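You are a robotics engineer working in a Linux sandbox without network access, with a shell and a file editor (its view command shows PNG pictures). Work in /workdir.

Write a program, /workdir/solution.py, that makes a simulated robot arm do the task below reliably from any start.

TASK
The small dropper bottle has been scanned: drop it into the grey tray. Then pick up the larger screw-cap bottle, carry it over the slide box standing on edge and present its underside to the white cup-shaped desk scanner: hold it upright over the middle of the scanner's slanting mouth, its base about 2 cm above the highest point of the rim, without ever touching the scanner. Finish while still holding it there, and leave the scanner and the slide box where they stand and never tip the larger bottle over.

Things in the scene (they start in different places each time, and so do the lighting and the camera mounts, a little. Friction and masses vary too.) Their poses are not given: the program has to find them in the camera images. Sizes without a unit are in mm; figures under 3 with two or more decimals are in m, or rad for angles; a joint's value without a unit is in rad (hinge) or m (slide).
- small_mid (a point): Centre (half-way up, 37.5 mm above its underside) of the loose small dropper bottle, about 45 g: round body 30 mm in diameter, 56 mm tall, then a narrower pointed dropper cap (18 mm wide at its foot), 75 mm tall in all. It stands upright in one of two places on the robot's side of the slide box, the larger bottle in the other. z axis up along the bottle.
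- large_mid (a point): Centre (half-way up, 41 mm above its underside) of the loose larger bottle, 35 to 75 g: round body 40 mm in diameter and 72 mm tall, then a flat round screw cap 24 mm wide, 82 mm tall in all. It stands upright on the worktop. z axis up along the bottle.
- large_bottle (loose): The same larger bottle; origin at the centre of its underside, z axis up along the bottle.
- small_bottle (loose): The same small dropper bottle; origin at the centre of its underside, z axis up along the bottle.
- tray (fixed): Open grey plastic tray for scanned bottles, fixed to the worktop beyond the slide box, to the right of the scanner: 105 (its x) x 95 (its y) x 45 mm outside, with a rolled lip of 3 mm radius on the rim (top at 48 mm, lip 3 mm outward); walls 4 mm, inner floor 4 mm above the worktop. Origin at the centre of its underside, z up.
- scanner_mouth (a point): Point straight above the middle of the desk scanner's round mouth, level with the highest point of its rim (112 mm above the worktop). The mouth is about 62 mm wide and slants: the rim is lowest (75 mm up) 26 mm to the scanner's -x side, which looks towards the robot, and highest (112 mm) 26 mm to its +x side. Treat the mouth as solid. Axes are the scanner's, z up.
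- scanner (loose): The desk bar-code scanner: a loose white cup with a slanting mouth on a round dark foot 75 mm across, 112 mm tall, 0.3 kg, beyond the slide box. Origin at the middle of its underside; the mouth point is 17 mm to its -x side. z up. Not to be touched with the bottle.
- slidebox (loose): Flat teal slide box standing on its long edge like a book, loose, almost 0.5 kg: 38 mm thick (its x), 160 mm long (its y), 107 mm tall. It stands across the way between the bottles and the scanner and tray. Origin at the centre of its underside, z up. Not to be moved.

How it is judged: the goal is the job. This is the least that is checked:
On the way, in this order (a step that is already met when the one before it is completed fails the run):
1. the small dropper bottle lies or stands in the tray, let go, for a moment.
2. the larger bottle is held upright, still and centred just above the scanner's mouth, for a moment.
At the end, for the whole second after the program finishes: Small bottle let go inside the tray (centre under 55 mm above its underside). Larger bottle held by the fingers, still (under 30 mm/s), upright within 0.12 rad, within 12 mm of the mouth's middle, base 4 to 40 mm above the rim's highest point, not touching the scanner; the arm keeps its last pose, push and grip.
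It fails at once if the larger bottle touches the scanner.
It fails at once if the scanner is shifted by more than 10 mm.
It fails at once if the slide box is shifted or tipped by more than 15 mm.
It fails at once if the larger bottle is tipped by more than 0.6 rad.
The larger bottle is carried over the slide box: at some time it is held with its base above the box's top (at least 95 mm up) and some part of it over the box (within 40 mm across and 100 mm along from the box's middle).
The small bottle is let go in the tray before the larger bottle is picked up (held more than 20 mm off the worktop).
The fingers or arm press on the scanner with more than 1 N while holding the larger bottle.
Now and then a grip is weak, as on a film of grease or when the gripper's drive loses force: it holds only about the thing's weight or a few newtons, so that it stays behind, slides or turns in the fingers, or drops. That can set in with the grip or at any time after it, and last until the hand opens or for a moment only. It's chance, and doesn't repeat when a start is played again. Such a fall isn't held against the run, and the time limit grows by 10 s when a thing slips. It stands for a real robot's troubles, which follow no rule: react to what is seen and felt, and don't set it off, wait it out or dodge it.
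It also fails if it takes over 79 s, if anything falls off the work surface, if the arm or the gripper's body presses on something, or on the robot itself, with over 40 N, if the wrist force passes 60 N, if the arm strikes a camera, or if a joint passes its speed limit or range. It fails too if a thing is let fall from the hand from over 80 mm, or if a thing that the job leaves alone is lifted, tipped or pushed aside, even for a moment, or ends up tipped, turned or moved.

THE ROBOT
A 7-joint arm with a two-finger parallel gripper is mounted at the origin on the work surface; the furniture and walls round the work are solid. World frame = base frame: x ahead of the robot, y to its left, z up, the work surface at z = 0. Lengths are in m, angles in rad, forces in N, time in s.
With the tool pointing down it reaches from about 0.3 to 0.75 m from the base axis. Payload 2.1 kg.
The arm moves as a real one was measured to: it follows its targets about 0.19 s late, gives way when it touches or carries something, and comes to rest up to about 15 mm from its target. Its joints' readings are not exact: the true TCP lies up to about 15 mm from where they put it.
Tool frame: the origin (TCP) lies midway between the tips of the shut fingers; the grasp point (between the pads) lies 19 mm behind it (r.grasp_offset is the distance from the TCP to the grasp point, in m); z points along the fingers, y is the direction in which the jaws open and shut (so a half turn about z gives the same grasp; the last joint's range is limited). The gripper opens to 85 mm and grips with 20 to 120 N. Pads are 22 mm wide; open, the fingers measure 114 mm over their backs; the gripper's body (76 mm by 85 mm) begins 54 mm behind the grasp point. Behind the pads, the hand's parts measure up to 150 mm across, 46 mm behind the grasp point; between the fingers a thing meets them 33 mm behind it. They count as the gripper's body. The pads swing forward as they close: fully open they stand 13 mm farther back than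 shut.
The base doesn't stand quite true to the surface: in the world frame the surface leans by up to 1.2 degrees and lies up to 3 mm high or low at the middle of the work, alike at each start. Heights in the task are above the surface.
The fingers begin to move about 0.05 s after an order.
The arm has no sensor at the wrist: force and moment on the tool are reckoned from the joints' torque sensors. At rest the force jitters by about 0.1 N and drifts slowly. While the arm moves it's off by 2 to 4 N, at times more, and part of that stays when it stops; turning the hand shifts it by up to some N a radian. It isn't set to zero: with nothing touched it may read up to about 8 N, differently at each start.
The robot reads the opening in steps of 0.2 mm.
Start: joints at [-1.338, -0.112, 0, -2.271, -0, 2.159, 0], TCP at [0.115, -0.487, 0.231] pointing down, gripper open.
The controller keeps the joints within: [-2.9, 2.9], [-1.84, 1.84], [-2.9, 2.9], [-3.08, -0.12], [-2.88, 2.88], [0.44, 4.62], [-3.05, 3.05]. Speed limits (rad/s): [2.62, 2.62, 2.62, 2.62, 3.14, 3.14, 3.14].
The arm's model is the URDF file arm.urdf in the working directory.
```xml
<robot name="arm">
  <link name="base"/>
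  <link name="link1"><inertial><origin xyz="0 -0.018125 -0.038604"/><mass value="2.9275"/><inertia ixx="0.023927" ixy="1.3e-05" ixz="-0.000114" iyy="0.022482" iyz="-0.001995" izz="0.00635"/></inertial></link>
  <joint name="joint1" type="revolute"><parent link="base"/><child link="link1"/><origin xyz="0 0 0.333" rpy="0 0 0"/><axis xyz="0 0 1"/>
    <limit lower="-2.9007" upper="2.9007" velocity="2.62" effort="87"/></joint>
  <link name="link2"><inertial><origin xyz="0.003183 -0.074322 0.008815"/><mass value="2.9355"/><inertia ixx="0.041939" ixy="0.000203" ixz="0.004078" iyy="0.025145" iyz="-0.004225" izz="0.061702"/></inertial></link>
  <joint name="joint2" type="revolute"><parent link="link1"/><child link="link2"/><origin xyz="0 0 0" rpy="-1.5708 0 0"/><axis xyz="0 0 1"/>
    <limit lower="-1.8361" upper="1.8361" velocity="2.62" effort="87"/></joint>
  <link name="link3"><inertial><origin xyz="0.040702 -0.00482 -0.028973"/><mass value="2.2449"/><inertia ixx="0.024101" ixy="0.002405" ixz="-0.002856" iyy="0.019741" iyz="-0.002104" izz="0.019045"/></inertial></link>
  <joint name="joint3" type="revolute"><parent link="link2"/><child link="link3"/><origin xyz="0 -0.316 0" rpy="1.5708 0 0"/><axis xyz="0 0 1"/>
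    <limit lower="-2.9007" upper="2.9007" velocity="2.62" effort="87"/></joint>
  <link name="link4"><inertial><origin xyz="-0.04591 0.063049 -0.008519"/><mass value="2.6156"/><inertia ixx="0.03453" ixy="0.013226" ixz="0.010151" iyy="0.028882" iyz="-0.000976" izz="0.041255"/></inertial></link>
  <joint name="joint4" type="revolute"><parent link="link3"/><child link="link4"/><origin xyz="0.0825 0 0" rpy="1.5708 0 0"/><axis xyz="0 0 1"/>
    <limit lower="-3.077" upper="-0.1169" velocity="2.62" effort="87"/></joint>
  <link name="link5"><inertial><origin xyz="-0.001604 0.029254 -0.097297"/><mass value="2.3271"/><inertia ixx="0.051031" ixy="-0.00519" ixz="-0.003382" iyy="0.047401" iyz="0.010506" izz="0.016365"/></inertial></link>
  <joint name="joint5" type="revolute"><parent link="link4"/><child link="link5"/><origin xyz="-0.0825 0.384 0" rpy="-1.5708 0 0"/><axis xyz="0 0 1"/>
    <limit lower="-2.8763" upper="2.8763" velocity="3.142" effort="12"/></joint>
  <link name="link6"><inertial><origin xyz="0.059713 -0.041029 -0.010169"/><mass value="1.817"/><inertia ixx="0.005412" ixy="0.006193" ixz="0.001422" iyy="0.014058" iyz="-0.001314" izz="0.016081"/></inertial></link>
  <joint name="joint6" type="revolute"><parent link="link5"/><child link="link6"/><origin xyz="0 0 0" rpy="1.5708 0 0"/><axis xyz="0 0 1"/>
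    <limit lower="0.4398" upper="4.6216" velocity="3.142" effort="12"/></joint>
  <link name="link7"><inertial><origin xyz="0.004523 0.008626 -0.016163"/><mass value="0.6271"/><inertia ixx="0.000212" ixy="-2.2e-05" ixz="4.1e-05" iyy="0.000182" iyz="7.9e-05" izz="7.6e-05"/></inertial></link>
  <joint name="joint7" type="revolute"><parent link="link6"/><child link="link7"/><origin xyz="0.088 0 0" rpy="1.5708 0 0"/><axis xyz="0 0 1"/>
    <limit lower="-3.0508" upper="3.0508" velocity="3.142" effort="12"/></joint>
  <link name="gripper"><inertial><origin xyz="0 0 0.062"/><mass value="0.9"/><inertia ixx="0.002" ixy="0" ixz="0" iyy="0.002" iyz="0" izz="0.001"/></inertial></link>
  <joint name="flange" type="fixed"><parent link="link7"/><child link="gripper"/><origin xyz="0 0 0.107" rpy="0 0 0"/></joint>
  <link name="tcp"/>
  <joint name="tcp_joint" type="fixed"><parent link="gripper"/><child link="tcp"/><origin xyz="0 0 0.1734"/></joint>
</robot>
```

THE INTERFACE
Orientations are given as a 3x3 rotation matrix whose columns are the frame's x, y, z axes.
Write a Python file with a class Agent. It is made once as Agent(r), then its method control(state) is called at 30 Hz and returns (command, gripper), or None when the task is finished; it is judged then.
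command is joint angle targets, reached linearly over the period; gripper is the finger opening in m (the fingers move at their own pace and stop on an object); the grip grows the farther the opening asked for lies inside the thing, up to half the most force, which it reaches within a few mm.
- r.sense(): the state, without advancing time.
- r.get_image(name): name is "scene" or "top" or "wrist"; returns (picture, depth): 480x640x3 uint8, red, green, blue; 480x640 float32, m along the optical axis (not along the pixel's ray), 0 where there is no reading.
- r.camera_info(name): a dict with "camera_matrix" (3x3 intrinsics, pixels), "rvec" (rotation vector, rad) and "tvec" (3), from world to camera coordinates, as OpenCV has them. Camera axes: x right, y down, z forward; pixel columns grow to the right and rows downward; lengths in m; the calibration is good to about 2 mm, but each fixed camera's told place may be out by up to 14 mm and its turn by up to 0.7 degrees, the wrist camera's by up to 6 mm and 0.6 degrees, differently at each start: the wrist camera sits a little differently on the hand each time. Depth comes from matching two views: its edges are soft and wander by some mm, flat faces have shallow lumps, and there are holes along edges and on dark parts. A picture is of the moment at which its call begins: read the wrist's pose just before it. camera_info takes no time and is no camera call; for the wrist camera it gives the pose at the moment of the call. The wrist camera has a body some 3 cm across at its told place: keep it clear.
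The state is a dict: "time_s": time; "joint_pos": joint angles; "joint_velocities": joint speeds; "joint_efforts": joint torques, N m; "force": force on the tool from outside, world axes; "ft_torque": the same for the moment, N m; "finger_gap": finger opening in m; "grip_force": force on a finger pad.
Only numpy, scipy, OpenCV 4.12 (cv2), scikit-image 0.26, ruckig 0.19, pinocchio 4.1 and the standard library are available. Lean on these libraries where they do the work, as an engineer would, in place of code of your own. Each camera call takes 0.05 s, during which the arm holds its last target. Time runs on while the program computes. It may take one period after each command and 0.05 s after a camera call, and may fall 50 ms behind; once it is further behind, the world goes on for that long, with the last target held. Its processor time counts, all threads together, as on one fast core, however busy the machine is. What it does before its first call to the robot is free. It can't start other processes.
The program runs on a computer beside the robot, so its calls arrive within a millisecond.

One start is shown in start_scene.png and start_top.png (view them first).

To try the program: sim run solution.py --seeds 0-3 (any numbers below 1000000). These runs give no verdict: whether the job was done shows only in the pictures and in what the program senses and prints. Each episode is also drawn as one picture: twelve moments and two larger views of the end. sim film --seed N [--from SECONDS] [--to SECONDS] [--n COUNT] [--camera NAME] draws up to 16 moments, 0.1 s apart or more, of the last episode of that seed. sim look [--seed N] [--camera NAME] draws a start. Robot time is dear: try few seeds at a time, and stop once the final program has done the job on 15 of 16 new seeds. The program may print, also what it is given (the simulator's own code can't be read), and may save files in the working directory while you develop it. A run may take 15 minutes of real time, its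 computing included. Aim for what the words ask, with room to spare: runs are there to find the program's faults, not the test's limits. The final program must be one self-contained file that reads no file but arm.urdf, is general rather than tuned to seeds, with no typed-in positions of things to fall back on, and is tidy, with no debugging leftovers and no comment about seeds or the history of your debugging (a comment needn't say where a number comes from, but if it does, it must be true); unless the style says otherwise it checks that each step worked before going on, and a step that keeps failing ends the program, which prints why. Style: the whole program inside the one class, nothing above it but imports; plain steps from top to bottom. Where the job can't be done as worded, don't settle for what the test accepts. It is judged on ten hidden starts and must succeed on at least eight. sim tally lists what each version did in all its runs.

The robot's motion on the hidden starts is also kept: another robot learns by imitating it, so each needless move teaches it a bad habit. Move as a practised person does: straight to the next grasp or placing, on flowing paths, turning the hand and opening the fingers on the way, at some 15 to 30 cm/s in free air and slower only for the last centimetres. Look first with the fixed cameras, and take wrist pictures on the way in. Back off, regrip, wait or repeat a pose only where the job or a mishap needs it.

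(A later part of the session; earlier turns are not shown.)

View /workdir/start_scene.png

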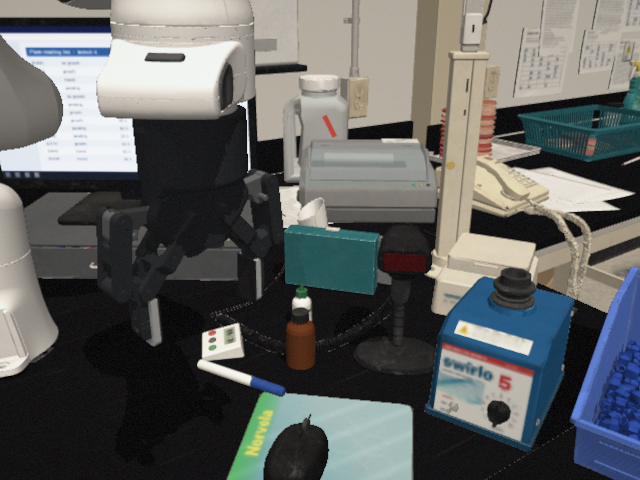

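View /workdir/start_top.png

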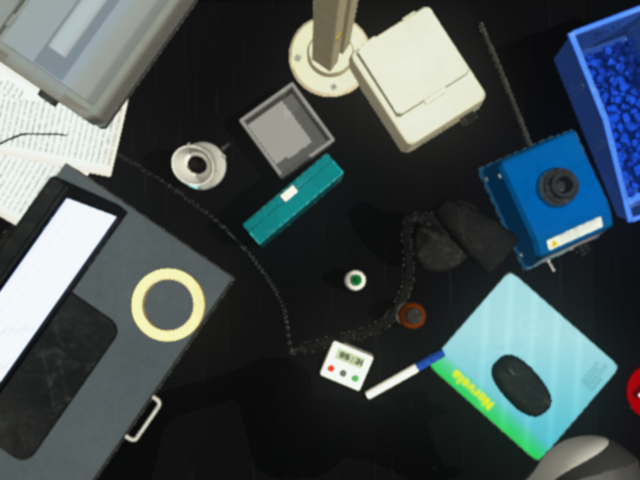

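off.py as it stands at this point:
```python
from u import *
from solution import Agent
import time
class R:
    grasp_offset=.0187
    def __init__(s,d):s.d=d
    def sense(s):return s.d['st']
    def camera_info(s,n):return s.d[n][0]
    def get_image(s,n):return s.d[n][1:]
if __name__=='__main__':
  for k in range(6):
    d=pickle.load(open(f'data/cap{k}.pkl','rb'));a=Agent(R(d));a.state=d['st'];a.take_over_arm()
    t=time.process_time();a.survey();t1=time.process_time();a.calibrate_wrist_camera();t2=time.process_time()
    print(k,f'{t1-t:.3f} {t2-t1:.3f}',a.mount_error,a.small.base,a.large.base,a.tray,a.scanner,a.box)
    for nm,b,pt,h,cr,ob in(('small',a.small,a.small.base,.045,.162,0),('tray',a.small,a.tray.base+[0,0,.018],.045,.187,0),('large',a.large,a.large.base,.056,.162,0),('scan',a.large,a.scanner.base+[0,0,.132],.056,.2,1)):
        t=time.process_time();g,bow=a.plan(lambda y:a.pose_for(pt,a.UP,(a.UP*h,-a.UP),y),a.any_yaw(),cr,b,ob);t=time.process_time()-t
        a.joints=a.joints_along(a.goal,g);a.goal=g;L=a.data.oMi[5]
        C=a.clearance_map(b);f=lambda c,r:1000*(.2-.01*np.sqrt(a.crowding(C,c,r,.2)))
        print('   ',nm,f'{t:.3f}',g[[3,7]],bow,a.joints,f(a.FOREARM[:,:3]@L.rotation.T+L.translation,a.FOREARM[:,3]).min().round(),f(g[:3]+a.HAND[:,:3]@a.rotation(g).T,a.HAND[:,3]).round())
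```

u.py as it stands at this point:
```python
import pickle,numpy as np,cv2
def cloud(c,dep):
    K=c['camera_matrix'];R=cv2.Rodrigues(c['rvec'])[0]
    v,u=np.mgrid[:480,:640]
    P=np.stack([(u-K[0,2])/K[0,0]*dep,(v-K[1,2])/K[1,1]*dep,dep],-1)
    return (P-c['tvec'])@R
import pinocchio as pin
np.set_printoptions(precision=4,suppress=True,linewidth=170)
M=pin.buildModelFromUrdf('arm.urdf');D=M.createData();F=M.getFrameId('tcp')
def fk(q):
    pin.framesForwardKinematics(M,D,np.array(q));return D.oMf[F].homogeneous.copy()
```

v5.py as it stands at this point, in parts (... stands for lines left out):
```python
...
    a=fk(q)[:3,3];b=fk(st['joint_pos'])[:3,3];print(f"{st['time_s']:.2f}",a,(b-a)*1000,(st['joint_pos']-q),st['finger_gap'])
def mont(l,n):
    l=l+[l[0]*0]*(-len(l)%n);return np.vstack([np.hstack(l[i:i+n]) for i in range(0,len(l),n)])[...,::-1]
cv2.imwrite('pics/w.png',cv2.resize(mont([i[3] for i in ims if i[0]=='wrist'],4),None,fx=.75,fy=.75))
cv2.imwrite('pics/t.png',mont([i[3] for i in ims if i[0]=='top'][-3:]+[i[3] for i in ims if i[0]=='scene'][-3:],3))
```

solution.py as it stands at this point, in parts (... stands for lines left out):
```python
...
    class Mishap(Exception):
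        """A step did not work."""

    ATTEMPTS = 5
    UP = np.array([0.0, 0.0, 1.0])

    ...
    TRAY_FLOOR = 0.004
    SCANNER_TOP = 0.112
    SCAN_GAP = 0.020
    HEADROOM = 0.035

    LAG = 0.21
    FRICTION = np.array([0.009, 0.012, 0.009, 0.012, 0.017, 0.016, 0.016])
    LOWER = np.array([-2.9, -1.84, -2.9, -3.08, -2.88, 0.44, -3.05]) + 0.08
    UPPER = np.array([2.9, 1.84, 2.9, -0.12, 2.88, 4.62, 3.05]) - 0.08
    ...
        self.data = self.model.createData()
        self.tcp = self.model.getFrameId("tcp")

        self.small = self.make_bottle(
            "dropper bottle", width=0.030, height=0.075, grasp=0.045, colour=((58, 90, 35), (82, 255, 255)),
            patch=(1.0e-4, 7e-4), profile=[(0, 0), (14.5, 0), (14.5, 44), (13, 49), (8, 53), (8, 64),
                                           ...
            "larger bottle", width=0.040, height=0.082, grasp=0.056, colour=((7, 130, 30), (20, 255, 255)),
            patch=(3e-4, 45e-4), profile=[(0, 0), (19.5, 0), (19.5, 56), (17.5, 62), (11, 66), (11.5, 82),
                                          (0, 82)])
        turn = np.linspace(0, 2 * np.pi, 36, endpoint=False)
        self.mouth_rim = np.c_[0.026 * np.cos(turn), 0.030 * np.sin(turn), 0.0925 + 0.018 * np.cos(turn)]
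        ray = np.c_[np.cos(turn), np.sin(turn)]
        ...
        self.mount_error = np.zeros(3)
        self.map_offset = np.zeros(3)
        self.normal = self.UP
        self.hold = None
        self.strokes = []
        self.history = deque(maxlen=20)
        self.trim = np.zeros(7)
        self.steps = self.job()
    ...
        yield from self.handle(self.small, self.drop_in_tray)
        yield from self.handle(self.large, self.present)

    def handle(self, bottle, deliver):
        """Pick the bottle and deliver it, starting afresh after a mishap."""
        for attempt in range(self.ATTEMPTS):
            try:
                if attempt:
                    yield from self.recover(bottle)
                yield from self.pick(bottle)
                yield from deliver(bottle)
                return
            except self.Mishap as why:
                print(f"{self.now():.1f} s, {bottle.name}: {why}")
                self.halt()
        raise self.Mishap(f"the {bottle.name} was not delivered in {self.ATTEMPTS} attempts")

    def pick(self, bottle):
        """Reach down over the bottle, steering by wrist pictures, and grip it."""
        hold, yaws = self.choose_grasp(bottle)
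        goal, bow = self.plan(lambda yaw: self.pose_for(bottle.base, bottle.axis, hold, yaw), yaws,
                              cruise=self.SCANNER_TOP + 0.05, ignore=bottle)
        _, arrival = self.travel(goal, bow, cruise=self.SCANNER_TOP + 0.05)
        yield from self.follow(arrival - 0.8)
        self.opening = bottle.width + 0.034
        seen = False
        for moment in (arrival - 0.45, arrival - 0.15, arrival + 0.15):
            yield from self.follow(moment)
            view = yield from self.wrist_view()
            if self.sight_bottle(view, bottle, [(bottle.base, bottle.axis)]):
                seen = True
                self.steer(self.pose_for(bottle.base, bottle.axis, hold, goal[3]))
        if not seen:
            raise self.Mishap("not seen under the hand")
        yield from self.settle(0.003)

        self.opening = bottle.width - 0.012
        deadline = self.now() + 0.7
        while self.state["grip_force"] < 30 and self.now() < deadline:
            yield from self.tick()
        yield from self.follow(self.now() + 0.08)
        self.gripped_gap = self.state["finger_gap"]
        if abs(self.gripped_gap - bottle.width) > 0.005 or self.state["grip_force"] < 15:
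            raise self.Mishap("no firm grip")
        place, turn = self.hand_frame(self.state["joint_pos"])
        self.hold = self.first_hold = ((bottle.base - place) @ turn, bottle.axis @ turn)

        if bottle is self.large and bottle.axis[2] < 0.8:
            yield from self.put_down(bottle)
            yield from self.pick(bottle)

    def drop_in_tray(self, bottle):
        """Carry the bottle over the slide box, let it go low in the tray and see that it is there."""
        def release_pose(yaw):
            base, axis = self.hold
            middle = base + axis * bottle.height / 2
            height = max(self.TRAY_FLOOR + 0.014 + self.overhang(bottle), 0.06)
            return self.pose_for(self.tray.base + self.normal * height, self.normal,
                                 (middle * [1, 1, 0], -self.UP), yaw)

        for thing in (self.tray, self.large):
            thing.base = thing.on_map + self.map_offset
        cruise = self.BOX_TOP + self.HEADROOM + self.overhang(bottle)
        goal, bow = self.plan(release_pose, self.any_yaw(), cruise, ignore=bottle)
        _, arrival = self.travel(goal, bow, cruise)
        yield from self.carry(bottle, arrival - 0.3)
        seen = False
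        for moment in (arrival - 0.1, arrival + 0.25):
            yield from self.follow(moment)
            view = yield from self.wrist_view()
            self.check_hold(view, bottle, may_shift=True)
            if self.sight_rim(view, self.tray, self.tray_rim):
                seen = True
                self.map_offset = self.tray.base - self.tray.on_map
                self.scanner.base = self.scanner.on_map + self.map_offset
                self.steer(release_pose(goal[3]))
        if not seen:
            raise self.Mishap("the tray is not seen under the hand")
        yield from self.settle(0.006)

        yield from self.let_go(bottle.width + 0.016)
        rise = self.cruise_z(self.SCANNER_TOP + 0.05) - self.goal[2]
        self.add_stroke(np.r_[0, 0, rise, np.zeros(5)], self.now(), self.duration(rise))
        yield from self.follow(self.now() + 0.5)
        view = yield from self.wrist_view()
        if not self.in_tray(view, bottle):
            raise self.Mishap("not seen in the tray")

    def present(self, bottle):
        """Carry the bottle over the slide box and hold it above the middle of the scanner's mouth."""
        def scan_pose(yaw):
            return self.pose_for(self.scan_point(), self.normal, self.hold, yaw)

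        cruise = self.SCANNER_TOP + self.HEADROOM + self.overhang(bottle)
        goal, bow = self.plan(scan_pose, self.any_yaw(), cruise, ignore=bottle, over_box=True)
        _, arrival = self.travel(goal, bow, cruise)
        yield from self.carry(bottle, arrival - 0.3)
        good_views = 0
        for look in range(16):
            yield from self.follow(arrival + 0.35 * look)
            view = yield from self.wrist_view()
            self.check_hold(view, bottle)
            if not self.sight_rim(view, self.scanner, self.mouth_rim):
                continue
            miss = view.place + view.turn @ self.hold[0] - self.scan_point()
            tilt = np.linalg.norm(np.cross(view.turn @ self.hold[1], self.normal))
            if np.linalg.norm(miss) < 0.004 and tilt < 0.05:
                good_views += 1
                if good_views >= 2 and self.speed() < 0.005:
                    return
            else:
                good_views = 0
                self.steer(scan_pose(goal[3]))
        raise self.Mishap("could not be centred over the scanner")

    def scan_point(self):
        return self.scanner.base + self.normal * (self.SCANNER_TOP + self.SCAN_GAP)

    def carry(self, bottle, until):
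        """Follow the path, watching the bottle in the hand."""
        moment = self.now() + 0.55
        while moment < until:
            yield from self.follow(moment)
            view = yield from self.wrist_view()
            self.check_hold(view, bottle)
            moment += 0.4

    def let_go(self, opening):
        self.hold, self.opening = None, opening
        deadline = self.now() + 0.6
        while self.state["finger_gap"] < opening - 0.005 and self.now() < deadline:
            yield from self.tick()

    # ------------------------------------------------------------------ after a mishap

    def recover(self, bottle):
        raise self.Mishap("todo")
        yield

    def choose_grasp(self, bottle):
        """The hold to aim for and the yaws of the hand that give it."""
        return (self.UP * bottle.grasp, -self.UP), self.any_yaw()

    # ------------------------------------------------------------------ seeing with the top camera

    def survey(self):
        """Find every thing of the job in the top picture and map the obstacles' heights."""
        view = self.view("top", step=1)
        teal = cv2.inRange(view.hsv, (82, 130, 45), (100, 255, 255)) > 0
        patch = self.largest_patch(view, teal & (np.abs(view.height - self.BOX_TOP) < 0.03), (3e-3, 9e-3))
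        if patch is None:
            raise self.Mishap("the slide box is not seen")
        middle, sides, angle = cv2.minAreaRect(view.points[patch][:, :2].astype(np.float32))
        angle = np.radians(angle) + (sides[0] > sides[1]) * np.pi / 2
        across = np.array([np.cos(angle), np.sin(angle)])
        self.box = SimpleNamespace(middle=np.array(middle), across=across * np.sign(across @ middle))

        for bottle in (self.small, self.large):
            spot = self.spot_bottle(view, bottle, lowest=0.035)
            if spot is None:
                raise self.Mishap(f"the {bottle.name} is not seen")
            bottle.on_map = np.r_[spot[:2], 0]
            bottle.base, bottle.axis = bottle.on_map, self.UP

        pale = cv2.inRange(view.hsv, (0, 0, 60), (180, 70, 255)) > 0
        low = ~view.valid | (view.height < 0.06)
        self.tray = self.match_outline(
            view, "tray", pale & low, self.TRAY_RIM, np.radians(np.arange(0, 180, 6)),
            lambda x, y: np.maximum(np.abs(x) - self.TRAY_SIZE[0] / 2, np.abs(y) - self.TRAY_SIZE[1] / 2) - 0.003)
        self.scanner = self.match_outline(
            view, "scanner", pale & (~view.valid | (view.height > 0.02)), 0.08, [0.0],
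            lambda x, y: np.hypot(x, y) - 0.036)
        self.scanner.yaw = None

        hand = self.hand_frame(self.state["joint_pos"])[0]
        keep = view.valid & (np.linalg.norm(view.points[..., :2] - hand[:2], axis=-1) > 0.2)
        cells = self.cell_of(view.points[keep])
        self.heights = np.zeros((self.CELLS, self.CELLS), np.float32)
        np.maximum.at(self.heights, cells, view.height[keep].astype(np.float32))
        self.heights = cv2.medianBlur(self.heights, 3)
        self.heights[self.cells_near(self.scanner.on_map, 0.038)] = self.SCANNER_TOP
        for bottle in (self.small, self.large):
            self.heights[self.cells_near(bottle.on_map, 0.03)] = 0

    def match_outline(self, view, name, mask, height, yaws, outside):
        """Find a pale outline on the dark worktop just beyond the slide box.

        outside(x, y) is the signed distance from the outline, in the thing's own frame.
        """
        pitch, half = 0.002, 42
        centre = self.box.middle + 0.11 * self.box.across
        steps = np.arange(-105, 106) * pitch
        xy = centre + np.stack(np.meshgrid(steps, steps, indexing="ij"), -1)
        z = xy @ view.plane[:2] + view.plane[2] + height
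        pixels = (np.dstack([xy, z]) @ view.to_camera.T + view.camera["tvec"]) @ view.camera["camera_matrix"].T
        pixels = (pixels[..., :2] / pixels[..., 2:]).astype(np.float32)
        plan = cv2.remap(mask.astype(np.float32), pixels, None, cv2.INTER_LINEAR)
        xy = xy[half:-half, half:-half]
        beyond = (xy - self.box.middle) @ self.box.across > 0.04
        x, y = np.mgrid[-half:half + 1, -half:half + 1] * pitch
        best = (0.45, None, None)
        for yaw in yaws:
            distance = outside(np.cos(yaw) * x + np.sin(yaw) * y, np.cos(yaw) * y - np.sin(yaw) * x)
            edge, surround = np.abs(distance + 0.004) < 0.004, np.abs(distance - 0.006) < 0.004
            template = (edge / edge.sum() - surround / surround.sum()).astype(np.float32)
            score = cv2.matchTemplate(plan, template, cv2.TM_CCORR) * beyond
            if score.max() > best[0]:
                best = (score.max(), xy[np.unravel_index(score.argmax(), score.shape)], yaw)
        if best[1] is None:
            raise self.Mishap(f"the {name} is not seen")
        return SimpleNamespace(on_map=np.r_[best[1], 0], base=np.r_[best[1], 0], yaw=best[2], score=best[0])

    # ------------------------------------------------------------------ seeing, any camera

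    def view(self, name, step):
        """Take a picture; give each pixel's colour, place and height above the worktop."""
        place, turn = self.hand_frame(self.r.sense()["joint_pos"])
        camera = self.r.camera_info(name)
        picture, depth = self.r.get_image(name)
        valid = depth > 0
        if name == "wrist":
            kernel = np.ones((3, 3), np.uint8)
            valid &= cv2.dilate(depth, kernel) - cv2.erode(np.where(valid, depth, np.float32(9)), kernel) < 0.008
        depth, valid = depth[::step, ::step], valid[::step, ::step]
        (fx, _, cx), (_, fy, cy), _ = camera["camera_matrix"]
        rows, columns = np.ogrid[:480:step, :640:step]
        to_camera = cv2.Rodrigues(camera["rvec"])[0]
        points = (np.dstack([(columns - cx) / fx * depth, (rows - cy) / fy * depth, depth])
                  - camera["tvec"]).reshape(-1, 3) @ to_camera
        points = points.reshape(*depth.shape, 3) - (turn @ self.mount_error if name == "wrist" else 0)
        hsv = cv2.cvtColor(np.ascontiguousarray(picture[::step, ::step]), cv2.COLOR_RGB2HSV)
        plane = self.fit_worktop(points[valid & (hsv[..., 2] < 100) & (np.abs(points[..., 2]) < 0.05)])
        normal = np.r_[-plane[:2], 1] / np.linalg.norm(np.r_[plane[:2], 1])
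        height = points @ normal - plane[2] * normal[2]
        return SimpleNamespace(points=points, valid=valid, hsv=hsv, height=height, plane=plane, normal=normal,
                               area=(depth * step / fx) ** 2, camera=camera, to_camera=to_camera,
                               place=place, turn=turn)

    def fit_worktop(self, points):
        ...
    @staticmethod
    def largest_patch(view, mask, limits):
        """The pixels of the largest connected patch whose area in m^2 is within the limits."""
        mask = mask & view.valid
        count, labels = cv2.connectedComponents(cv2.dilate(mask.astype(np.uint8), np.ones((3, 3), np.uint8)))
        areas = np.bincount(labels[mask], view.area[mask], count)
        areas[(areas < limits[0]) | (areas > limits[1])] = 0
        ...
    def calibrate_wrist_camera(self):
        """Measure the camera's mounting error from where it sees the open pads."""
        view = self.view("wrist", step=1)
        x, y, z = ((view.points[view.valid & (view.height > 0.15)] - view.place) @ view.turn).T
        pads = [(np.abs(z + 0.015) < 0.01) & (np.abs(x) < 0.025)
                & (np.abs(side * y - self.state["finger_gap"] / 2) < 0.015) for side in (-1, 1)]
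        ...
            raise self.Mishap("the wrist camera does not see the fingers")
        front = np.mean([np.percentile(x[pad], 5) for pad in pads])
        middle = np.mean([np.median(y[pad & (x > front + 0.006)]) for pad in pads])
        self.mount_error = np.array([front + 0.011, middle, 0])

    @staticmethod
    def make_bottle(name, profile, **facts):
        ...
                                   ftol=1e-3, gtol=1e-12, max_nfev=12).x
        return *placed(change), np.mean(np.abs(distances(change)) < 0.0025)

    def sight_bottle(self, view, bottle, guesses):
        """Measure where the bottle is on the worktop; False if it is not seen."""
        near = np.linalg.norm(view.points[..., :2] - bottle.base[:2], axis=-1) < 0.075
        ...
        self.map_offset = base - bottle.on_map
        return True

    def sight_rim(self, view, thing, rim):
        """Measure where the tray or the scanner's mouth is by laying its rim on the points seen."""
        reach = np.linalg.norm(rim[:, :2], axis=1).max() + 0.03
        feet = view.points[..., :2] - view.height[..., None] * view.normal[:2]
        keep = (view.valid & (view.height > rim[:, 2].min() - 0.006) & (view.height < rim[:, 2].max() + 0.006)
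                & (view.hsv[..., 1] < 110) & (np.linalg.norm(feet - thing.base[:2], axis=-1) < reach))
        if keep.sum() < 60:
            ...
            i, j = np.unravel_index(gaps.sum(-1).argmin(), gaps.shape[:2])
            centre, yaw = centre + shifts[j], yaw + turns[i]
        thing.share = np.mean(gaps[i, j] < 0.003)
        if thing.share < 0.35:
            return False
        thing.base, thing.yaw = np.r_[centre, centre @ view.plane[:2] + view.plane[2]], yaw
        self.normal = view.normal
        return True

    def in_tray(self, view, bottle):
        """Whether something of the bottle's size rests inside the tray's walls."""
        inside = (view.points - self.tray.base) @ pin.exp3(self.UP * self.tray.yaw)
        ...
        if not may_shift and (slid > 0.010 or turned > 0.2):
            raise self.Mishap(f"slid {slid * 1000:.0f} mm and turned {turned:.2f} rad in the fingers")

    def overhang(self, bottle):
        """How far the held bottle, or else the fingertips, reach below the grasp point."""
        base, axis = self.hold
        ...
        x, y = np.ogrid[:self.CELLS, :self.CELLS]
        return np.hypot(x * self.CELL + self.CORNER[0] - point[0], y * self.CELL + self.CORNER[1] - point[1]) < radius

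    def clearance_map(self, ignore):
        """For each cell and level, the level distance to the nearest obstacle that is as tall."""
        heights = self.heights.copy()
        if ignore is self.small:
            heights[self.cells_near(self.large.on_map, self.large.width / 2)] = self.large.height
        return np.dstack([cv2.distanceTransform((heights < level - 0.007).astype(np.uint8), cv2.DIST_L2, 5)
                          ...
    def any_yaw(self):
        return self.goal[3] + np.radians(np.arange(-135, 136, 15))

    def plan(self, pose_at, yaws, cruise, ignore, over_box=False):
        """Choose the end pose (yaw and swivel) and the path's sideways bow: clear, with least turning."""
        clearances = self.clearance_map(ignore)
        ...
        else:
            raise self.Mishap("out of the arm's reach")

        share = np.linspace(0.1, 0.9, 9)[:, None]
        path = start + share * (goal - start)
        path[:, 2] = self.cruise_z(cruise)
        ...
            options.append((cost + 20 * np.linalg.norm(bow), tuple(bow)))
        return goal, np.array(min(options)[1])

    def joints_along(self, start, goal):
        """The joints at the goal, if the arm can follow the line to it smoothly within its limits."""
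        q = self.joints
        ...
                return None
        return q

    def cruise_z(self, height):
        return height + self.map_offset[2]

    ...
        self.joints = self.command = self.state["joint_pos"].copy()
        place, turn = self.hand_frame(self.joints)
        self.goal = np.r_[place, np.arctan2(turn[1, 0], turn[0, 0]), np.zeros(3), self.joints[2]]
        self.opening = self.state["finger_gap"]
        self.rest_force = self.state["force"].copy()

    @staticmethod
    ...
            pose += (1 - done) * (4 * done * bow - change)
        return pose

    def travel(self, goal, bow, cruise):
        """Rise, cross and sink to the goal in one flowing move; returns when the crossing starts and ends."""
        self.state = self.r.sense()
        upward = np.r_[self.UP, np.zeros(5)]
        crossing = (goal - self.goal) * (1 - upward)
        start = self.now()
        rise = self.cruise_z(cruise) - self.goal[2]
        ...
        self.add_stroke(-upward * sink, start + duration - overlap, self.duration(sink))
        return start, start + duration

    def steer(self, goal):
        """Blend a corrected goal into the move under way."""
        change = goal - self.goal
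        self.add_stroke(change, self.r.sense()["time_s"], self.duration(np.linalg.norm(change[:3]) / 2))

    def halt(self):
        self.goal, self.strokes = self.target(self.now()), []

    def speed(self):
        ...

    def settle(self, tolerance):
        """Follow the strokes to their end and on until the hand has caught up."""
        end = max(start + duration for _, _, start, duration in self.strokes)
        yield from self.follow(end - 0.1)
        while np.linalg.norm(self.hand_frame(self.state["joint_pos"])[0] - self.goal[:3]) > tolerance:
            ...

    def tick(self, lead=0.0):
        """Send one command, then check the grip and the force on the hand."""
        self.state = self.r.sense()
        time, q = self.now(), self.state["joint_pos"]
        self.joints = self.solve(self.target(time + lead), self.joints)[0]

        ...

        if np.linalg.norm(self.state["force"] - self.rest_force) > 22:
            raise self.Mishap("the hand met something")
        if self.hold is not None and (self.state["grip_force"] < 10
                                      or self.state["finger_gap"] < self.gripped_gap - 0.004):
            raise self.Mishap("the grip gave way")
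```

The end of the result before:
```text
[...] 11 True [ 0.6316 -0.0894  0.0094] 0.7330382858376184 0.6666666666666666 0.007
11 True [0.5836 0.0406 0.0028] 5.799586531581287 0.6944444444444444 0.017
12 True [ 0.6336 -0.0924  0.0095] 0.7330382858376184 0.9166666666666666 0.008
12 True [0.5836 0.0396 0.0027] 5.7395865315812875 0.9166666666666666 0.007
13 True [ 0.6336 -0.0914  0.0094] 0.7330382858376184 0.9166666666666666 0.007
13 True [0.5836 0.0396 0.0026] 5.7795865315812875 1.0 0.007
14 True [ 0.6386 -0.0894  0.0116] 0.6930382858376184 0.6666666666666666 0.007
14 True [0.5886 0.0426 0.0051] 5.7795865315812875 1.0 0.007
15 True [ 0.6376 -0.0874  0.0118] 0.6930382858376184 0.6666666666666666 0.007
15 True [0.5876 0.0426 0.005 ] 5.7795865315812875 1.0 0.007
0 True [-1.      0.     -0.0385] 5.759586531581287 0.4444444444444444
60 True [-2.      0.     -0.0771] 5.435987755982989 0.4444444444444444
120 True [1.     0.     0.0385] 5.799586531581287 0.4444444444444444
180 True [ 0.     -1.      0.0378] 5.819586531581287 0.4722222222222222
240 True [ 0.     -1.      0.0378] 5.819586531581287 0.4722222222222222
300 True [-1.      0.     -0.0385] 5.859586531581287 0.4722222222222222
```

```bash
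cd /workdir; cat > off3.py <<'E'
from off import *
for k in range(6):
  d=pickle.load(open(f'data/cap{k}.pkl','rb'));a=Agent(R(d));a.state=d['st'];a.take_over_arm();a.survey();a.calibrate_wrist_camera()
  v=a.view('wrist',1);x,y,z=((v.points[v.valid&(v.height>.15)]-v.place)@v.turn).T
  o=[]
  for s in(-1,1):
    m=(abs(s*y-.0425-.003)<.0015)&(x>-.008)&(x<.004)&(abs(z+.032)<.012);o+=[m.sum(),np.percentile(z[m],[25,50,75])]
  print(k,o)
  if k in(2,5):
   C=a.clearance_map(a.large);f=lambda c,r:1000*(.2-.01*np.sqrt(a.crowding(C,c,r,.2)))
   for t in(0,.1,.15,.2,.25):
    ax=np.array([-np.sin(t),0,-np.cos(t)]);o=[]
    for sw in (0,.4,.8,1.2):
      g=a.pose_for(a.scanner.base+[0,0,.132],a.UP,(-ax*.059,ax),-1.6);g[7]=sw;q=a.joints_along(a.goal,g)
      L=a.data.oMi[5];o+=[f(a.FOREARM[:,:3]@L.rotation.T+L.translation,a.FOREARM[:,3]).min().round()]
    print(t,np.array(o),q)
E
OMP_NUM_THREADS=1 python off3.py
```

```text
0 [np.int64(68), array([-0.0325, -0.0322, -0.0317]), np.int64(235), array([-0.0328, -0.032 , -0.0314])]
1 [np.int64(28), array([-0.036 , -0.0356, -0.0353]), np.int64(159), array([-0.037 , -0.0364, -0.0359])]
2 [np.int64(60), array([-0.0352, -0.0348, -0.0343]), np.int64(195), array([-0.0365, -0.0358, -0.0351])]
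0 [-23. -17.  -6.  21.] [-1.0074  0.522   1.2    -1.9891 -0.574   2.1144  2.0645]
0.1 [-6. -2.  8. 35.] [-1.0509  0.515   1.2    -2.0097 -0.4639  2.1727  1.9701]
0.15 [ 5.  9. 19. 45.] [-1.0709  0.5149  1.2    -2.0184 -0.4084  2.1966  1.9213]
0.2 [16. 20. 28. 50.] [-1.0897  0.5172  1.2    -2.0259 -0.353   2.2168  1.8719]
0.25 [28. 30. 34. 59.] [-1.1074  0.5219  1.2    -2.0321 -0.2983  2.2336  1.8224]
3 [np.int64(22), array([-0.0349, -0.0343, -0.0339]), np.int64(244), array([-0.0357, -0.0347, -0.0342])]
4 [np.int64(14), array([-0.0312, -0.0309, -0.0305]), np.int64(78), array([-0.0319, -0.0313, -0.0308])]
5 [np.int64(4), array([-0.0278, -0.0277, -0.0276]), np.int64(132), array([-0.0293, -0.0288, -0.0283])]
0 [-27. -23. -12.  10.] [-1.0232  0.4471  1.2    -2.0479 -0.505   2.1571  2.0373]
0.1 [-10.  -6.   2.  24.] [-1.0661  0.4369  1.2    -2.0691 -0.3859  2.2132  1.9335]
0.15 [ 1.  5. 14. 34.] [-1.0857  0.4356  1.2    -2.0779 -0.3262  2.2353  1.8802]
0.2 [12. 16. 19. 38.] [-1.1041  0.4369  1.2    -2.0853 -0.267   2.2535  1.8267]
0.25 [24. 27. 30. 48.] [-1.1215  0.4409  1.2    -2.0913 -0.209   2.268   1.7735]
```

```bash
cd /workdir; cat > ed.py <<'E'
s=open('/workdir/solution.py').read()
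def rep(a,b):
    global s
    assert s.count(a)==1,(s.count(a),a)
    s=s.replace(a,b)
def between(a,b,new):
    global s
    i=s.index(a);j=s.index(b,i);s=s[:i]+new+s[j:]
def save():open('/workdir/solution.py','w').write(s)
E
cat > e1.py <<'E'
import ed
from ed import rep,between,save
rep("ATTEMPTS = 5","ATTEMPTS = 6")
rep("    HEADROOM = 0.035\n","    HEADROOM = 0.035\n    EMPTY_CRUISE = 0.165\n    SQUEEZE = 0.010\n")
between('        self.small = self.make_bottle(','        turn = np.linspace','''        # The hand leans on the larger bottle: over the scanner that keeps the forearm off the monitor.
        self.small = self.make_bottle(
            "dropper bottle", width=0.030, height=0.075, grasp=0.047, lean=0.0,
            colour=((58, 90, 35), (82, 255, 255)), patch=(1e-4, 7e-4),
            profile=[(0, 0), (14.5, 0), (14.5, 44), (13, 49), (8, 53), (8, 64), (4, 66), (2, 75), (0, 75)])
        self.large = self.make_bottle(
            "larger bottle", width=0.040, height=0.082, grasp=0.057, lean=0.15,
            colour=((7, 130, 30), (20, 255, 255)), patch=(3e-4, 45e-4),
            profile=[(0, 0), (19.5, 0), (19.5, 56), (17.5, 62), (11, 66), (11.5, 82), (0, 82)])
''')
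rep("        self.hold = None\n        self.strokes","        self.hold = None\n        self.wary = False\n        self.strokes")
between('    def handle(self','    # ------------------------------------------------------------------ seeing with the top','''    def handle(self, bottle, deliver):
        """Pick the bottle and deliver it, starting afresh after a mishap."""
        for attempt in range(self.ATTEMPTS):
            try:
                if attempt:
                    yield from self.recover(bottle)
                    if bottle is self.small and self.inside_tray(bottle.base + bottle.axis * bottle.height / 2):
                        return
                yield from self.pick(bottle)
                if bottle is self.large and not self.stands(bottle):
                    yield from self.put_down(bottle)
                    yield from self.find_again(bottle)
                    yield from self.pick(bottle)
                yield from deliver(bottle)
                return
            except self.Mishap as why:
                print(f"{self.now():.1f} s, {bottle.name}: {why}")
                self.halt()
        raise self.Mishap(f"the {bottle.name} was not delivered in {self.ATTEMPTS} attempts")

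    def pick(self, bottle):
        """Reach down over the bottle, steering by wrist pictures, and grip it."""
        hold, yaws = self.choose_grasp(bottle)
        stood = self.stands(bottle)
        goal, bow = self.plan(lambda yaw: self.pose_for(bottle.base, bottle.axis, hold, yaw), yaws,
                              self.EMPTY_CRUISE, bottle)
        start, arrival = self.travel(goal, bow, self.EMPTY_CRUISE)
        yield from self.follow(max(start, arrival - 0.9))
        self.opening = bottle.width + 0.034
        seen = False
        for moment in (arrival - 0.45, arrival - 0.15, arrival + 0.15):
            yield from self.follow(moment)
            view = yield from self.wrist_view()
            if self.sight_bottle(view, bottle, reach=0.075) and self.stands(bottle) == stood:
                seen = True
                self.steer(self.pose_for(bottle.base, bottle.axis, hold, goal[3]))
        if not seen:
            raise self.Mishap("not seen under the hand")
        yield from self.settle(0.003)

        self.opening = self.SQUEEZE
        deadline = self.now() + 0.7
        while self.state["grip_force"] < 30 and self.now() < deadline:
            yield from self.tick()
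        yield from self.follow(self.now() + 0.08)
        self.gripped_gap = self.state["finger_gap"]
        if abs(self.gripped_gap - bottle.width) > 0.005 or self.state["grip_force"] < 15:
            raise self.Mishap("no firm grip")
        place, turn = self.hand_frame(self.state["joint_pos"])
        self.hold = self.first_hold = ((bottle.base - place) @ turn, bottle.axis @ turn)

    def choose_grasp(self, bottle):
        """The hold to aim for and the yaws of the hand that give it."""
        if self.stands(bottle):
            axis = -np.array([np.sin(bottle.lean), 0, np.cos(bottle.lean)])
            return (-bottle.grasp * axis, axis), self.any_yaw()
        # A fallen bottle is gripped across; the larger one at a slant, so that it can be stood up.
        slant, along = (0.8, 0.050) if bottle is self.large else (0.0, 0.028)
        axis = -np.array([np.cos(slant), 0, np.sin(slant)])
        yaws = np.arctan2(-bottle.axis[1], -bottle.axis[0]) + 2 * np.pi * np.arange(-1, 2)
        if bottle is self.small and np.cos(yaws[0] - self.goal[3]) < 0:
            axis, yaws = -axis, yaws + np.pi
        above = np.array([-np.sin(slant), 0, np.cos(slant)]) * (0.024 - bottle.width / 2)
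        return (above - along * axis, axis), yaws

    def drop_in_tray(self, bottle):
        """Carry the bottle over the slide box, let it go low in the tray and see that it is there."""
        def release_pose(yaw):
            return self.release_pose(bottle, self.tray.base + self.normal * (self.TRAY_FLOOR + 0.014), yaw, 0.042)

        for thing in (self.tray, self.large):
            thing.base = thing.on_map + self.map_offset
        cruise = self.BOX_TOP + self.HEADROOM + self.overhang(bottle)
        goal, bow = self.plan(release_pose, self.any_yaw(), cruise, bottle)
        start, arrival = self.travel(goal, bow, cruise)

        # Once well under way, going on is quicker and safer than turning back with a weak grip.
        self.wary = self.stands(bottle)
        yield from self.carry(bottle, self.now() + 0.55, start + 0.6)
        self.wary = False
        seen = False
        for moment in (arrival - 0.45, arrival - 0.1, arrival + 0.25):
            yield from self.follow(moment)
            view = yield from self.wrist_view()
            self.check_hold(view, bottle)
            if self.sight_rim(view, self.tray, self.tray_rim, 0.45):
                seen = True
                self.map_offset = self.tray.base - self.tray.on_map
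                self.steer(release_pose(goal[3]))
        if not seen:
            raise self.Mishap("the tray is not seen under the hand")
        yield from self.settle(0.006)

        yield from self.let_go(bottle.width + 0.016)
        self.rise_to(self.EMPTY_CRUISE)
        yield from self.follow(self.now() + 0.5)
        view = yield from self.wrist_view()
        white = view.free & (view.hsv[..., 1] < 70) & (view.height > 0.016) & (view.height < 0.06)
        if view.area[white & self.inside_tray(view.points)].sum() < 2e-4:
            raise self.Mishap("not seen in the tray")

    def present(self, bottle):
        """Carry the bottle over the slide box and hold it above the middle of the scanner's mouth."""
        def scan_point():
            return self.scanner.base + self.normal * (self.SCANNER_TOP + self.SCAN_GAP)

        def scan_pose(yaw):
            return self.pose_for(scan_point(), self.normal, self.hold, yaw)

        self.scanner.base = self.scanner.on_map + self.tray.base - self.tray.on_map
        cruise = self.SCANNER_TOP + self.HEADROOM + self.overhang(bottle)
        goal, bow = self.plan(scan_pose, self.any_yaw(), cruise, bottle, over_box=True)
        _, arrival = self.travel(goal, bow, cruise)
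        self.wary = True
        yield from self.carry(bottle, self.now() + 0.55, arrival - 0.8)
        seen, good_views = False, 0
        for look in range(18):
            yield from self.follow(arrival - 0.55 + 0.3 * look)
            view = yield from self.wrist_view()
            self.check_hold(view, bottle)
            seen |= self.sight_rim(view, self.scanner, self.mouth_rim, 0.3 if seen else 0.4)
            if not seen:
                continue
            miss = view.place + view.turn @ self.hold[0] - scan_point()
            tilt = np.linalg.norm(np.cross(view.turn @ self.hold[1], self.normal))
            if np.linalg.norm(miss) < 0.004 and tilt < 0.05:
                good_views += 1
                if good_views >= 2 and self.speed() < 0.005:
                    return
            else:
                good_views = 0
                self.steer(scan_pose(goal[3]))
        raise self.Mishap("could not be centred over the scanner")

    def carry(self, bottle, first_look, until):
        """Follow the path, watching the bottle in the hand."""
        for moment in np.arange(first_look, until, 0.4):
            yield from self.follow(moment)
            view = yield from self.wrist_view()
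            self.check_hold(view, bottle)

    def release_pose(self, bottle, point, yaw, least=0.0):
        """The hand pointing down, the bottle's middle over the point and its lowest part level with it."""
        middle = self.hold[0] + self.hold[1] * bottle.height / 2
        return self.pose_for(point, self.normal, (np.r_[middle[:2], max(self.overhang(bottle), least)], -self.UP), yaw)

    def let_go(self, opening):
        self.hold, self.opening = None, opening
        deadline = self.now() + 0.6
        while self.state["finger_gap"] < opening - 0.005 and self.now() < deadline:
            yield from self.tick()

    @staticmethod
    def stands(bottle):
        return bottle.axis[2] > 0.8

    def inside_tray(self, points):
        offsets = (points - self.tray.base)[..., :2] @ pin.exp3(self.UP * self.tray.yaw)[:2, :2]
        return (np.abs(offsets) < self.TRAY_SIZE / 2 - 0.01).all(-1)

    # ------------------------------------------------------------------ after a mishap

    def recover(self, bottle):
        """Put the bottle down if it is still in the hand, open the hand and find the bottle anew."""
        if self.hold is not None:
            yield from self.put_down(bottle)
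        yield from self.find_again(bottle)

    def put_down(self, bottle):
        """Stand the held bottle where it first stood, unless it still rests on the worktop, and let go."""
        def down_pose(yaw):
            spot = bottle.home + 0.001 * self.normal
            if bottle is self.large:
                return self.pose_for(spot, self.normal, self.hold, yaw)
            return self.release_pose(bottle, spot, yaw)

        view = yield from self.wrist_view()
        self.check_hold(view, bottle)
        base, axis = view.place + view.turn @ self.hold[0], view.turn @ self.hold[1]
        if base[2] - base[:2] @ view.plane[:2] - view.plane[2] > 0.004 or axis[2] < 0.98:
            cruise = self.SCANNER_TOP + self.HEADROOM + self.overhang(bottle)
            if self.stands(bottle) and (base - self.map_offset)[:2] @ self.box.across < self.box.face - 0.04:
                cruise = self.goal[2] - self.map_offset[2]
            goal, bow = self.plan(down_pose, self.any_yaw(), cruise, bottle)
            _, arrival = self.travel(goal, bow, cruise)
            for moment in (arrival - 0.3, arrival + 0.1):
                yield from self.follow(moment)
                view = yield from self.wrist_view()
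                self.check_hold(view, bottle)
                self.normal = view.normal
                self.steer(down_pose(goal[3]))
            yield from self.settle(0.004)
        yield from self.let_go(bottle.width + 0.034)

    def find_again(self, bottle):
        """Look from where the hand is, then from higher up, then with the top camera."""
        yield from self.let_go(bottle.width + 0.034)
        if (yield from self.sight_at_rest(bottle)):
            return
        self.rise_to(self.EMPTY_CRUISE + 0.04)
        yield from self.settle(0.02)
        if (yield from self.sight_at_rest(bottle)):
            return
        spot = self.spot_bottle(self.view("top", step=1), bottle, 0.008)
        if spot is None:
            yield from self.hover(self.start_place)
            spot = self.spot_bottle(self.view("top", step=1), bottle, 0.008)
        if spot is None:
            raise self.Mishap("not found again")
        yield from self.hover(np.r_[spot[:2], self.EMPTY_CRUISE + 0.04] + self.map_offset)
        if not (yield from self.sight_at_rest(bottle)):
            raise self.Mishap("not made out by the wrist camera")

    def sight_at_rest(self, bottle):
        """Watch the bottle until two pictures agree; False if it is out of sight."""
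        before = None
        for _ in range(15):
            view = yield from self.wrist_view()
            if not self.sight_bottle(view, bottle, reach=0.6, moved=True):
                return False
            now = np.r_[bottle.base, bottle.axis * bottle.height]
            if before is not None and np.linalg.norm(now - before) < 0.003:
                break
            before = now
            yield from self.follow(self.now() + 0.25)
        return True

    def hover(self, place):
        cruise = self.EMPTY_CRUISE + 0.08
        goal, bow = self.plan(lambda yaw: np.r_[place, yaw, np.zeros(3), self.goal[7]], self.any_yaw(), cruise, None)
        self.travel(goal, bow, cruise)
        yield from self.settle(0.02)

''')
rep("""        self.box = SimpleNamespace(middle=np.array(middle), across=across * np.sign(across @ middle))
""","""        across *= np.sign(across @ middle)
        self.box = SimpleNamespace(middle=np.array(middle), across=across, face=across @ middle - min(sides) / 2)
""")
rep("bottle.base, bottle.axis = bottle.on_map, self.UP","bottle.base, bottle.axis, bottle.home = bottle.on_map, self.UP, None")
rep("""        hand = self.hand_frame(self.state["joint_pos"])[0]
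        keep = view.valid & (np.linalg.norm(view.points[..., :2] - hand[:2], axis=-1) > 0.2)""","""        keep = view.valid & (np.linalg.norm(view.points[..., :2] - view.place[:2], axis=-1) > 0.2)""")
rep("""        place, turn = self.hand_frame(self.r.sense()["joint_pos"])
""","""        state = self.r.sense()
        place, turn = self.hand_frame(state["joint_pos"])
""")
rep("""        return SimpleNamespace(points=points, valid=valid, hsv=hsv, height=height, plane=plane, normal=normal,
                               area=(depth * step / fx) ** 2, camera=camera, to_camera=to_camera,
                               place=place, turn=turn)""","""        in_hand = (points - place) @ turn
        x, y, z = np.moveaxis(in_hand, -1, 0)
        own = (np.abs(x) < 0.05) & (np.abs(y) < 0.08) & (z < -0.028)
        own |= (np.abs(x) < 0.025) & (np.abs(np.abs(y) - state["finger_gap"] / 2 - 0.012) < 0.015) & (z < 0.022)
        return SimpleNamespace(points=points, in_hand=in_hand, valid=valid, free=valid & ~own, hsv=hsv,
                               height=height, plane=plane, normal=normal, area=(depth * step / fx) ** 2,
                               camera=camera, to_camera=to_camera, place=place, turn=turn)""")
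rep("mask = mask & view.valid\n","mask = mask & view.free\n")
rep("x, y, z = ((view.points[view.valid & (view.height > 0.15)] - view.place) @ view.turn).T","x, y, z = view.in_hand[view.valid & (view.height > 0.15)].T")
rep("""        self.mount_error = np.array([front + 0.011, middle, 0])
""","""        pad_backs = ((np.abs(np.abs(y - middle) - self.state["finger_gap"] / 2 - 0.003) < 0.0015)
                     & (np.abs(x - front - 0.009) < 0.006) & (np.abs(z + 0.032) < 0.012))
        back = np.median(z[pad_backs]) if pad_backs.sum() > 10 else -0.032
        self.mount_error = np.array([front + 0.011, middle, back + 0.032])
""")
between("    def sight_bottle(","    def sight_rim(",'''    def sight_bottle(self, view, bottle, reach, moved=False):
        """Measure how the bottle stands or lies, within reach of its last known place; False if unseen."""
        def around(point, radius):
            return view.free & (np.linalg.norm(view.points[..., :2] - point[:2], axis=-1) < radius)

        spot = self.spot_bottle(view, bottle, 0.008, around(bottle.base, reach))
        if spot is None:
            return False
        foot = spot - view.normal * (spot @ view.normal - view.plane[2] * view.normal[2])
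        flat = np.cross(view.normal, np.eye(3)[:2])
        fits = []
        tall = around(spot, 0.035) & (view.height > 0.025) & (view.height < 0.09)
        if (view.height[tall] > 0.055).sum() > 30:
            fits.append(self.fit_bottle(view.points[tall], bottle, foot, view.normal, flat, []))
        if not fits or fits[0][2] < 0.6:
            coloured = (cv2.inRange(view.hsv, *bottle.colour) > 0) | (view.hsv[..., 2] > 130) | (view.height > 0.026)
            points = view.points[around(spot, 0.065) & coloured & (view.height > 0.012) & (view.height < 0.05)]
            if len(points) > 60:
                middle = points.mean(0) - view.normal * bottle.width / 3
                for angle in np.arange(6) * np.pi / 3:
                    axis = np.array([np.cos(angle), np.sin(angle)]) @ flat
                    fits.append(self.fit_bottle(points, bottle, middle - axis * bottle.height * 0.45, axis,
                                                np.eye(3), [np.cross(view.normal, axis), view.normal]))
        base, axis, share = max(fits, key=lambda fit: fit[2], default=(None, None, 0))
        if share < 0.6:
            return False
        bottle.base, bottle.axis, self.normal = base, axis, view.normal
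        if moved:
            bottle.on_map = base - self.map_offset
        else:
            self.map_offset = base - bottle.on_map
            if bottle.home is None or np.linalg.norm(base - bottle.home) < 0.01:
                bottle.home = base
        return True

''')
rep("def sight_rim(self, view, thing, rim):","def sight_rim(self, view, thing, rim, least_share):")
rep("keep = (view.valid & (view.height > rim","keep = (view.free & (view.height > rim")
rep("if thing.share < 0.35:","if thing.share < least_share:")
between("    def in_tray(","    def overhang(",'''    def check_hold(self, view, bottle):
        """Measure how the bottle sits in the hand; a Mishap if it is gone or, when wary, has moved much."""
        points = view.in_hand[view.free & (view.height > 0.006)]
        base, axis = self.hold
        points = points[(np.abs(points[:, 1]) < bottle.width / 2)
                        & (np.linalg.norm(points - base - axis * bottle.height / 2, axis=1) < 0.055)]
        for slide, swing in ((0, 0), (0.015, 0), (0, 0.5), (0, -0.5)) if len(points) > 100 else ():
            turn = pin.exp3(np.array([0.0, swing, 0.0]))
            fit = self.fit_bottle(points, bottle, turn @ (base - slide * axis), turn @ axis, np.eye(3),
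                                  np.cross(turn @ axis, [0, 1, 0]))
            self.share = fit[2]
            if fit[2] > 0.55:
                self.hold = base, axis = fit[:2]
                break
        else:
            if self.state["finger_gap"] < self.gripped_gap - 0.004 or self.wary:
                raise self.Mishap("not seen in the hand")
        slid = abs((base - self.first_hold[0]) @ axis)
        turned = np.linalg.norm(axis - self.first_hold[1])
        if self.wary and (slid > 0.008 or turned > 0.2):
            raise self.Mishap(f"slid {slid * 1000:.0f} mm and turned {turned:.2f} rad in the fingers")

''')
between("    def plan(self","        share = np.linspace(0.1",'''    def plan(self, pose_at, yaws, cruise, bottle, over_box=False):
        """Choose the end pose (yaw and swivel) and the path's sideways bow: clear, with least turning."""
        clearances = self.clearance_map(bottle)
        start, goals = self.goal, np.array([pose_at(yaw) for yaw in yaws])
        hands = goals[:, None, :3] + [self.HAND[:, :3] @ self.rotation(goal).T for goal in goals]
        costs = np.abs(goals[:, 3] - start[3])
        for above in (0.0, 0.05):
            costs += self.crowding(clearances, hands + above * self.UP, self.HAND[:, 3], 0.03).sum(-1)
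        best, goal = np.inf, None
        for index in costs.argsort():
            for swivel in sorted(np.linspace(-1.2, 1.2, 7), key=abs):
                cost = costs[index] + abs(swivel)
                option = np.r_[goals[index, :7], swivel]
                if cost < best and self.can_follow(start, option):
                    link = self.data.oMi[5]
                    centres = self.FOREARM[:, :3] @ link.rotation.T + link.translation
                    cost += self.crowding(clearances, centres, self.FOREARM[:, 3], 0.035).sum()
                    if cost < best:
                        best, goal = cost, option
        if goal is None:
            raise self.Mishap("out of the arm's reach")

''')
between("    def joints_along(","    def cruise_z",'''    def can_follow(self, start, goal):
        """Whether the arm can follow the line smoothly within its limits; leaves the model at the goal."""
        q = self.joints
        for share in (0.25, 0.5, 0.75, 1):
            previous, (q, error) = q, self.solve(start + share * (goal - start), q)
            if error > 0.002 or np.abs(q - previous).max() > 1.1 or (q < self.LOWER).any() or (q > self.UPPER).any():
                return False
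        return True

''')
rep("def clearance_map(self, ignore):","def clearance_map(self, bottle):")
rep("if ignore is self.small:","if bottle is self.small:")
rep("""        self.opening = self.state["finger_gap"]
""","""        self.start_place = place
        self.opening = self.state["finger_gap"]
""")
between("    def travel(","    def steer(",'''    def rise_to(self, height):
        """Start rising to this height over the worktop; returns when a crossing may begin."""
        self.state = self.r.sense()
        rise = self.cruise_z(height) - self.goal[2]
        if rise < 0.003:
            return self.now()
        self.add_stroke(np.r_[0, 0, rise, np.zeros(5)], self.now(), self.duration(rise))
        return self.now() + self.duration(rise) * self.time_share(max(1 - 0.085 / rise, 0.4))

    def travel(self, goal, bow, cruise):
        """Rise, cross and sink to the goal in one flowing move; returns when the crossing starts and ends."""
        upward = np.r_[self.UP, np.zeros(5)]
        crossing = (goal - self.goal) * (1 - upward)
        distance = np.linalg.norm(crossing[:2])
        angle = max(abs(crossing[3]), 1.5 * np.linalg.norm(crossing[4:7]), abs(crossing[7]))
        start = self.rise_to(cruise if distance > 0.015 or angle > 0.3 else 0)
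        duration = self.duration(distance, angle)
        self.add_stroke(crossing, start, duration, bow)
        sink = self.goal[2] - goal[2]
        overlap = min(self.duration(sink) * self.time_share(1 - 0.065 / max(sink, 0.075)), duration)
        self.add_stroke(-upward * sink, start + duration - overlap, self.duration(sink))
        return start, start + duration

''')
rep("self.goal, self.strokes = self.target(self.now()), []","self.goal, self.strokes, self.wary = self.target(self.now()), [], False")
rep("end = max(start + duration for _, _, start, duration in self.strokes)","end = max([self.now()] + [start + duration for _, _, start, duration in self.strokes])")
between("        if self.hold is not None and (self.state[\"grip_force\"]","            raise self.Mishap(\"the grip gave","""        if self.hold is not None and self.state["finger_gap"] < self.SQUEEZE + 0.003:
            self.hold = None
            raise self.Mishap("lost from the hand")
        if self.wary and (self.state["grip_force"] < 10 or self.state["finger_gap"] < self.gripped_gap - 0.004):
""")
save()
E
python e1.py
cat > wrap.py <<'E'

import pickle, os, time as _t
np.set_printoptions(precision=4,suppress=True,linewidth=200)
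Base=Agent
class Rec:
    def __init__(s,r):s.r=r;s.ims=[];s.grasp_offset=r.grasp_offset;s.sense=r.sense;s.camera_info=r.camera_info
    def get_image(s,n):
        st=s.r.sense();c=s.r.camera_info(n);o=s.r.get_image(n);s.ims.append((n,st,c)+tuple(o));return o
class Agent(Base):
    def __init__(s,r):
        Base.__init__(s,Rec(r));s.log=[];s.txt=[]
    def p(s,*a):s.txt.append((s.r.sense()['time_s'],len(s.r.ims)-1)+a)
    def control(s,st):
        try:o=Base.control(s,st)
        except Exception:
            import traceback;print(traceback.format_exc());o=None
        if o is None:
            key='%08x'%(int(abs(s.r.ims[0][2]['tvec'][0])*1e9)%2**32)
            s.r.get_image('scene');s.r.get_image('top')
            pickle.dump((s.log,s.r.ims,s.txt),open(f'/workdir/data/run_{key}.pkl','wb'))
            print('key',key,'end %.1f'%s.now(),'mount',s.mount_error*1000,s.summary() )
        else:
            o=s.fault(o);s.log.append((s.state,o[0],o[1],s.target(s.now())))
        return o
    def fault(s,o):return o
    def summary(s):
        if s.hold is None:return ''
        pl,tu=s.hand_frame(s.state['joint_pos']);b=pl+tu@s.hold[0]-s.scanner.base
        return 'base off mouth',(b-s.normal*.112)*1000,'tilt',round(float(np.linalg.norm(np.cross(tu@s.hold[1],s.normal))),3),'q',s.state['joint_pos'].round(2)
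    def sight_bottle(s,v,b,*a,**k):
        o=Base.sight_bottle(s,v,b,*a,**k);s.p('bottle',b.name,o,b.base,b.axis);return o
    def sight_rim(s,v,t,*a):
        o=Base.sight_rim(s,v,t,*a);s.p('rim',o,t.base,t.yaw,getattr(t,'share',0));return o
    def check_hold(s,v,b):
        try:Base.check_hold(s,v,b)
        finally:s.p('hold',s.hold,getattr(s,'share',0),s.state['finger_gap'],round(s.state['grip_force']))
    def plan(s,*a,**k):
        t=_t.process_time();o=Base.plan(s,*a,**k);s.p('plan',o,round(_t.process_time()-t,3));return o
E
cat > show.py <<'E'
from u import *
import sys
log,ims,txt=pickle.load(open(f'data/run_{sys.argv[1]}.pkl','rb'))
for t in txt:print('%.2f'%t[0],*t[1:])
if len(sys.argv)>2:
  a,b,n=map(float,sys.argv[2:5]);T=np.array([l[0]['time_s'] for l in log]);G=np.array([l[3][:3] for l in log])
  for st,c,o,g in log[::int(n)]:
    if a<=st['time_s']<=b:
      X=fk(st['joint_pos']);p=X[:3,3]-.0187*X[:3,2];ref=np.array([np.interp(st['time_s']-.21,T,G[:,i]) for i in range(3)])
      print('%.2f'%st['time_s'],p,((p-ref)*1000).round(1),st['joint_velocities'].round(2),'%.3f %.4f %.1f'%(o,st['finger_gap'],st['grip_force']),st['force'].round(1))
l=[cv2.putText(cv2.resize(i[3],(384,288),interpolation=3),'%d %.2f'%(k,i[1]['time_s']),(5,20),0,.6,(255,255,0),2) for k,i in enumerate(ims)]
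n=5;l=l[:40]+[l[0]*0]*(-len(l[:40])%n);cv2.imwrite('pics/w.png',np.vstack([np.hstack(l[i:i+n]) for i in range(0,len(l),n)])[...,::-1])
E
cat solution.py wrap.py > dev.py; sim run dev.py --seeds 0
```

```text
seed 0: stopped at 21.17 s: the program stopped with an error, or used up its computing time (21.17 s, 0.06 s of it while the program computed)
  peaks (forces smoothed over 0.04 s; joint_speed as a share of its limit): {'wrist_N': 11.32, 'joint_speed': 0.32}
  printed:
    Traceback (most recent call last):
      File "/workdir/dev.py", line 854, in control
        pickle.dump((s.log,s.r.ims,s.txt),open(f'/workdir/data/run_{key}.pkl','wb'))
        ~~~~~~~~~~~^^^^^^^^^^^^^^^^^^^^^^^^^^^^^^^^^^^^^^^^^^^^^^^^^^^^^^^^^^^^^^^^^
    OSError: [Errno 27] File too large
    10.8 s, larger bottle: the hand met something
    12.9 s, larger bottle: the hand met something
    14.9 s, larger bottle: the hand met something
    17.0 s, larger bottle: the hand met something
    19.0 s, larger bottle: the hand met something
    21.1 s, larger bottle: the hand met something
    Stopped: the larger bottle was not delivered in 6 attempts
seed 0 drawn, picture: /workdir/pics/film_8_0.png
1 run
```

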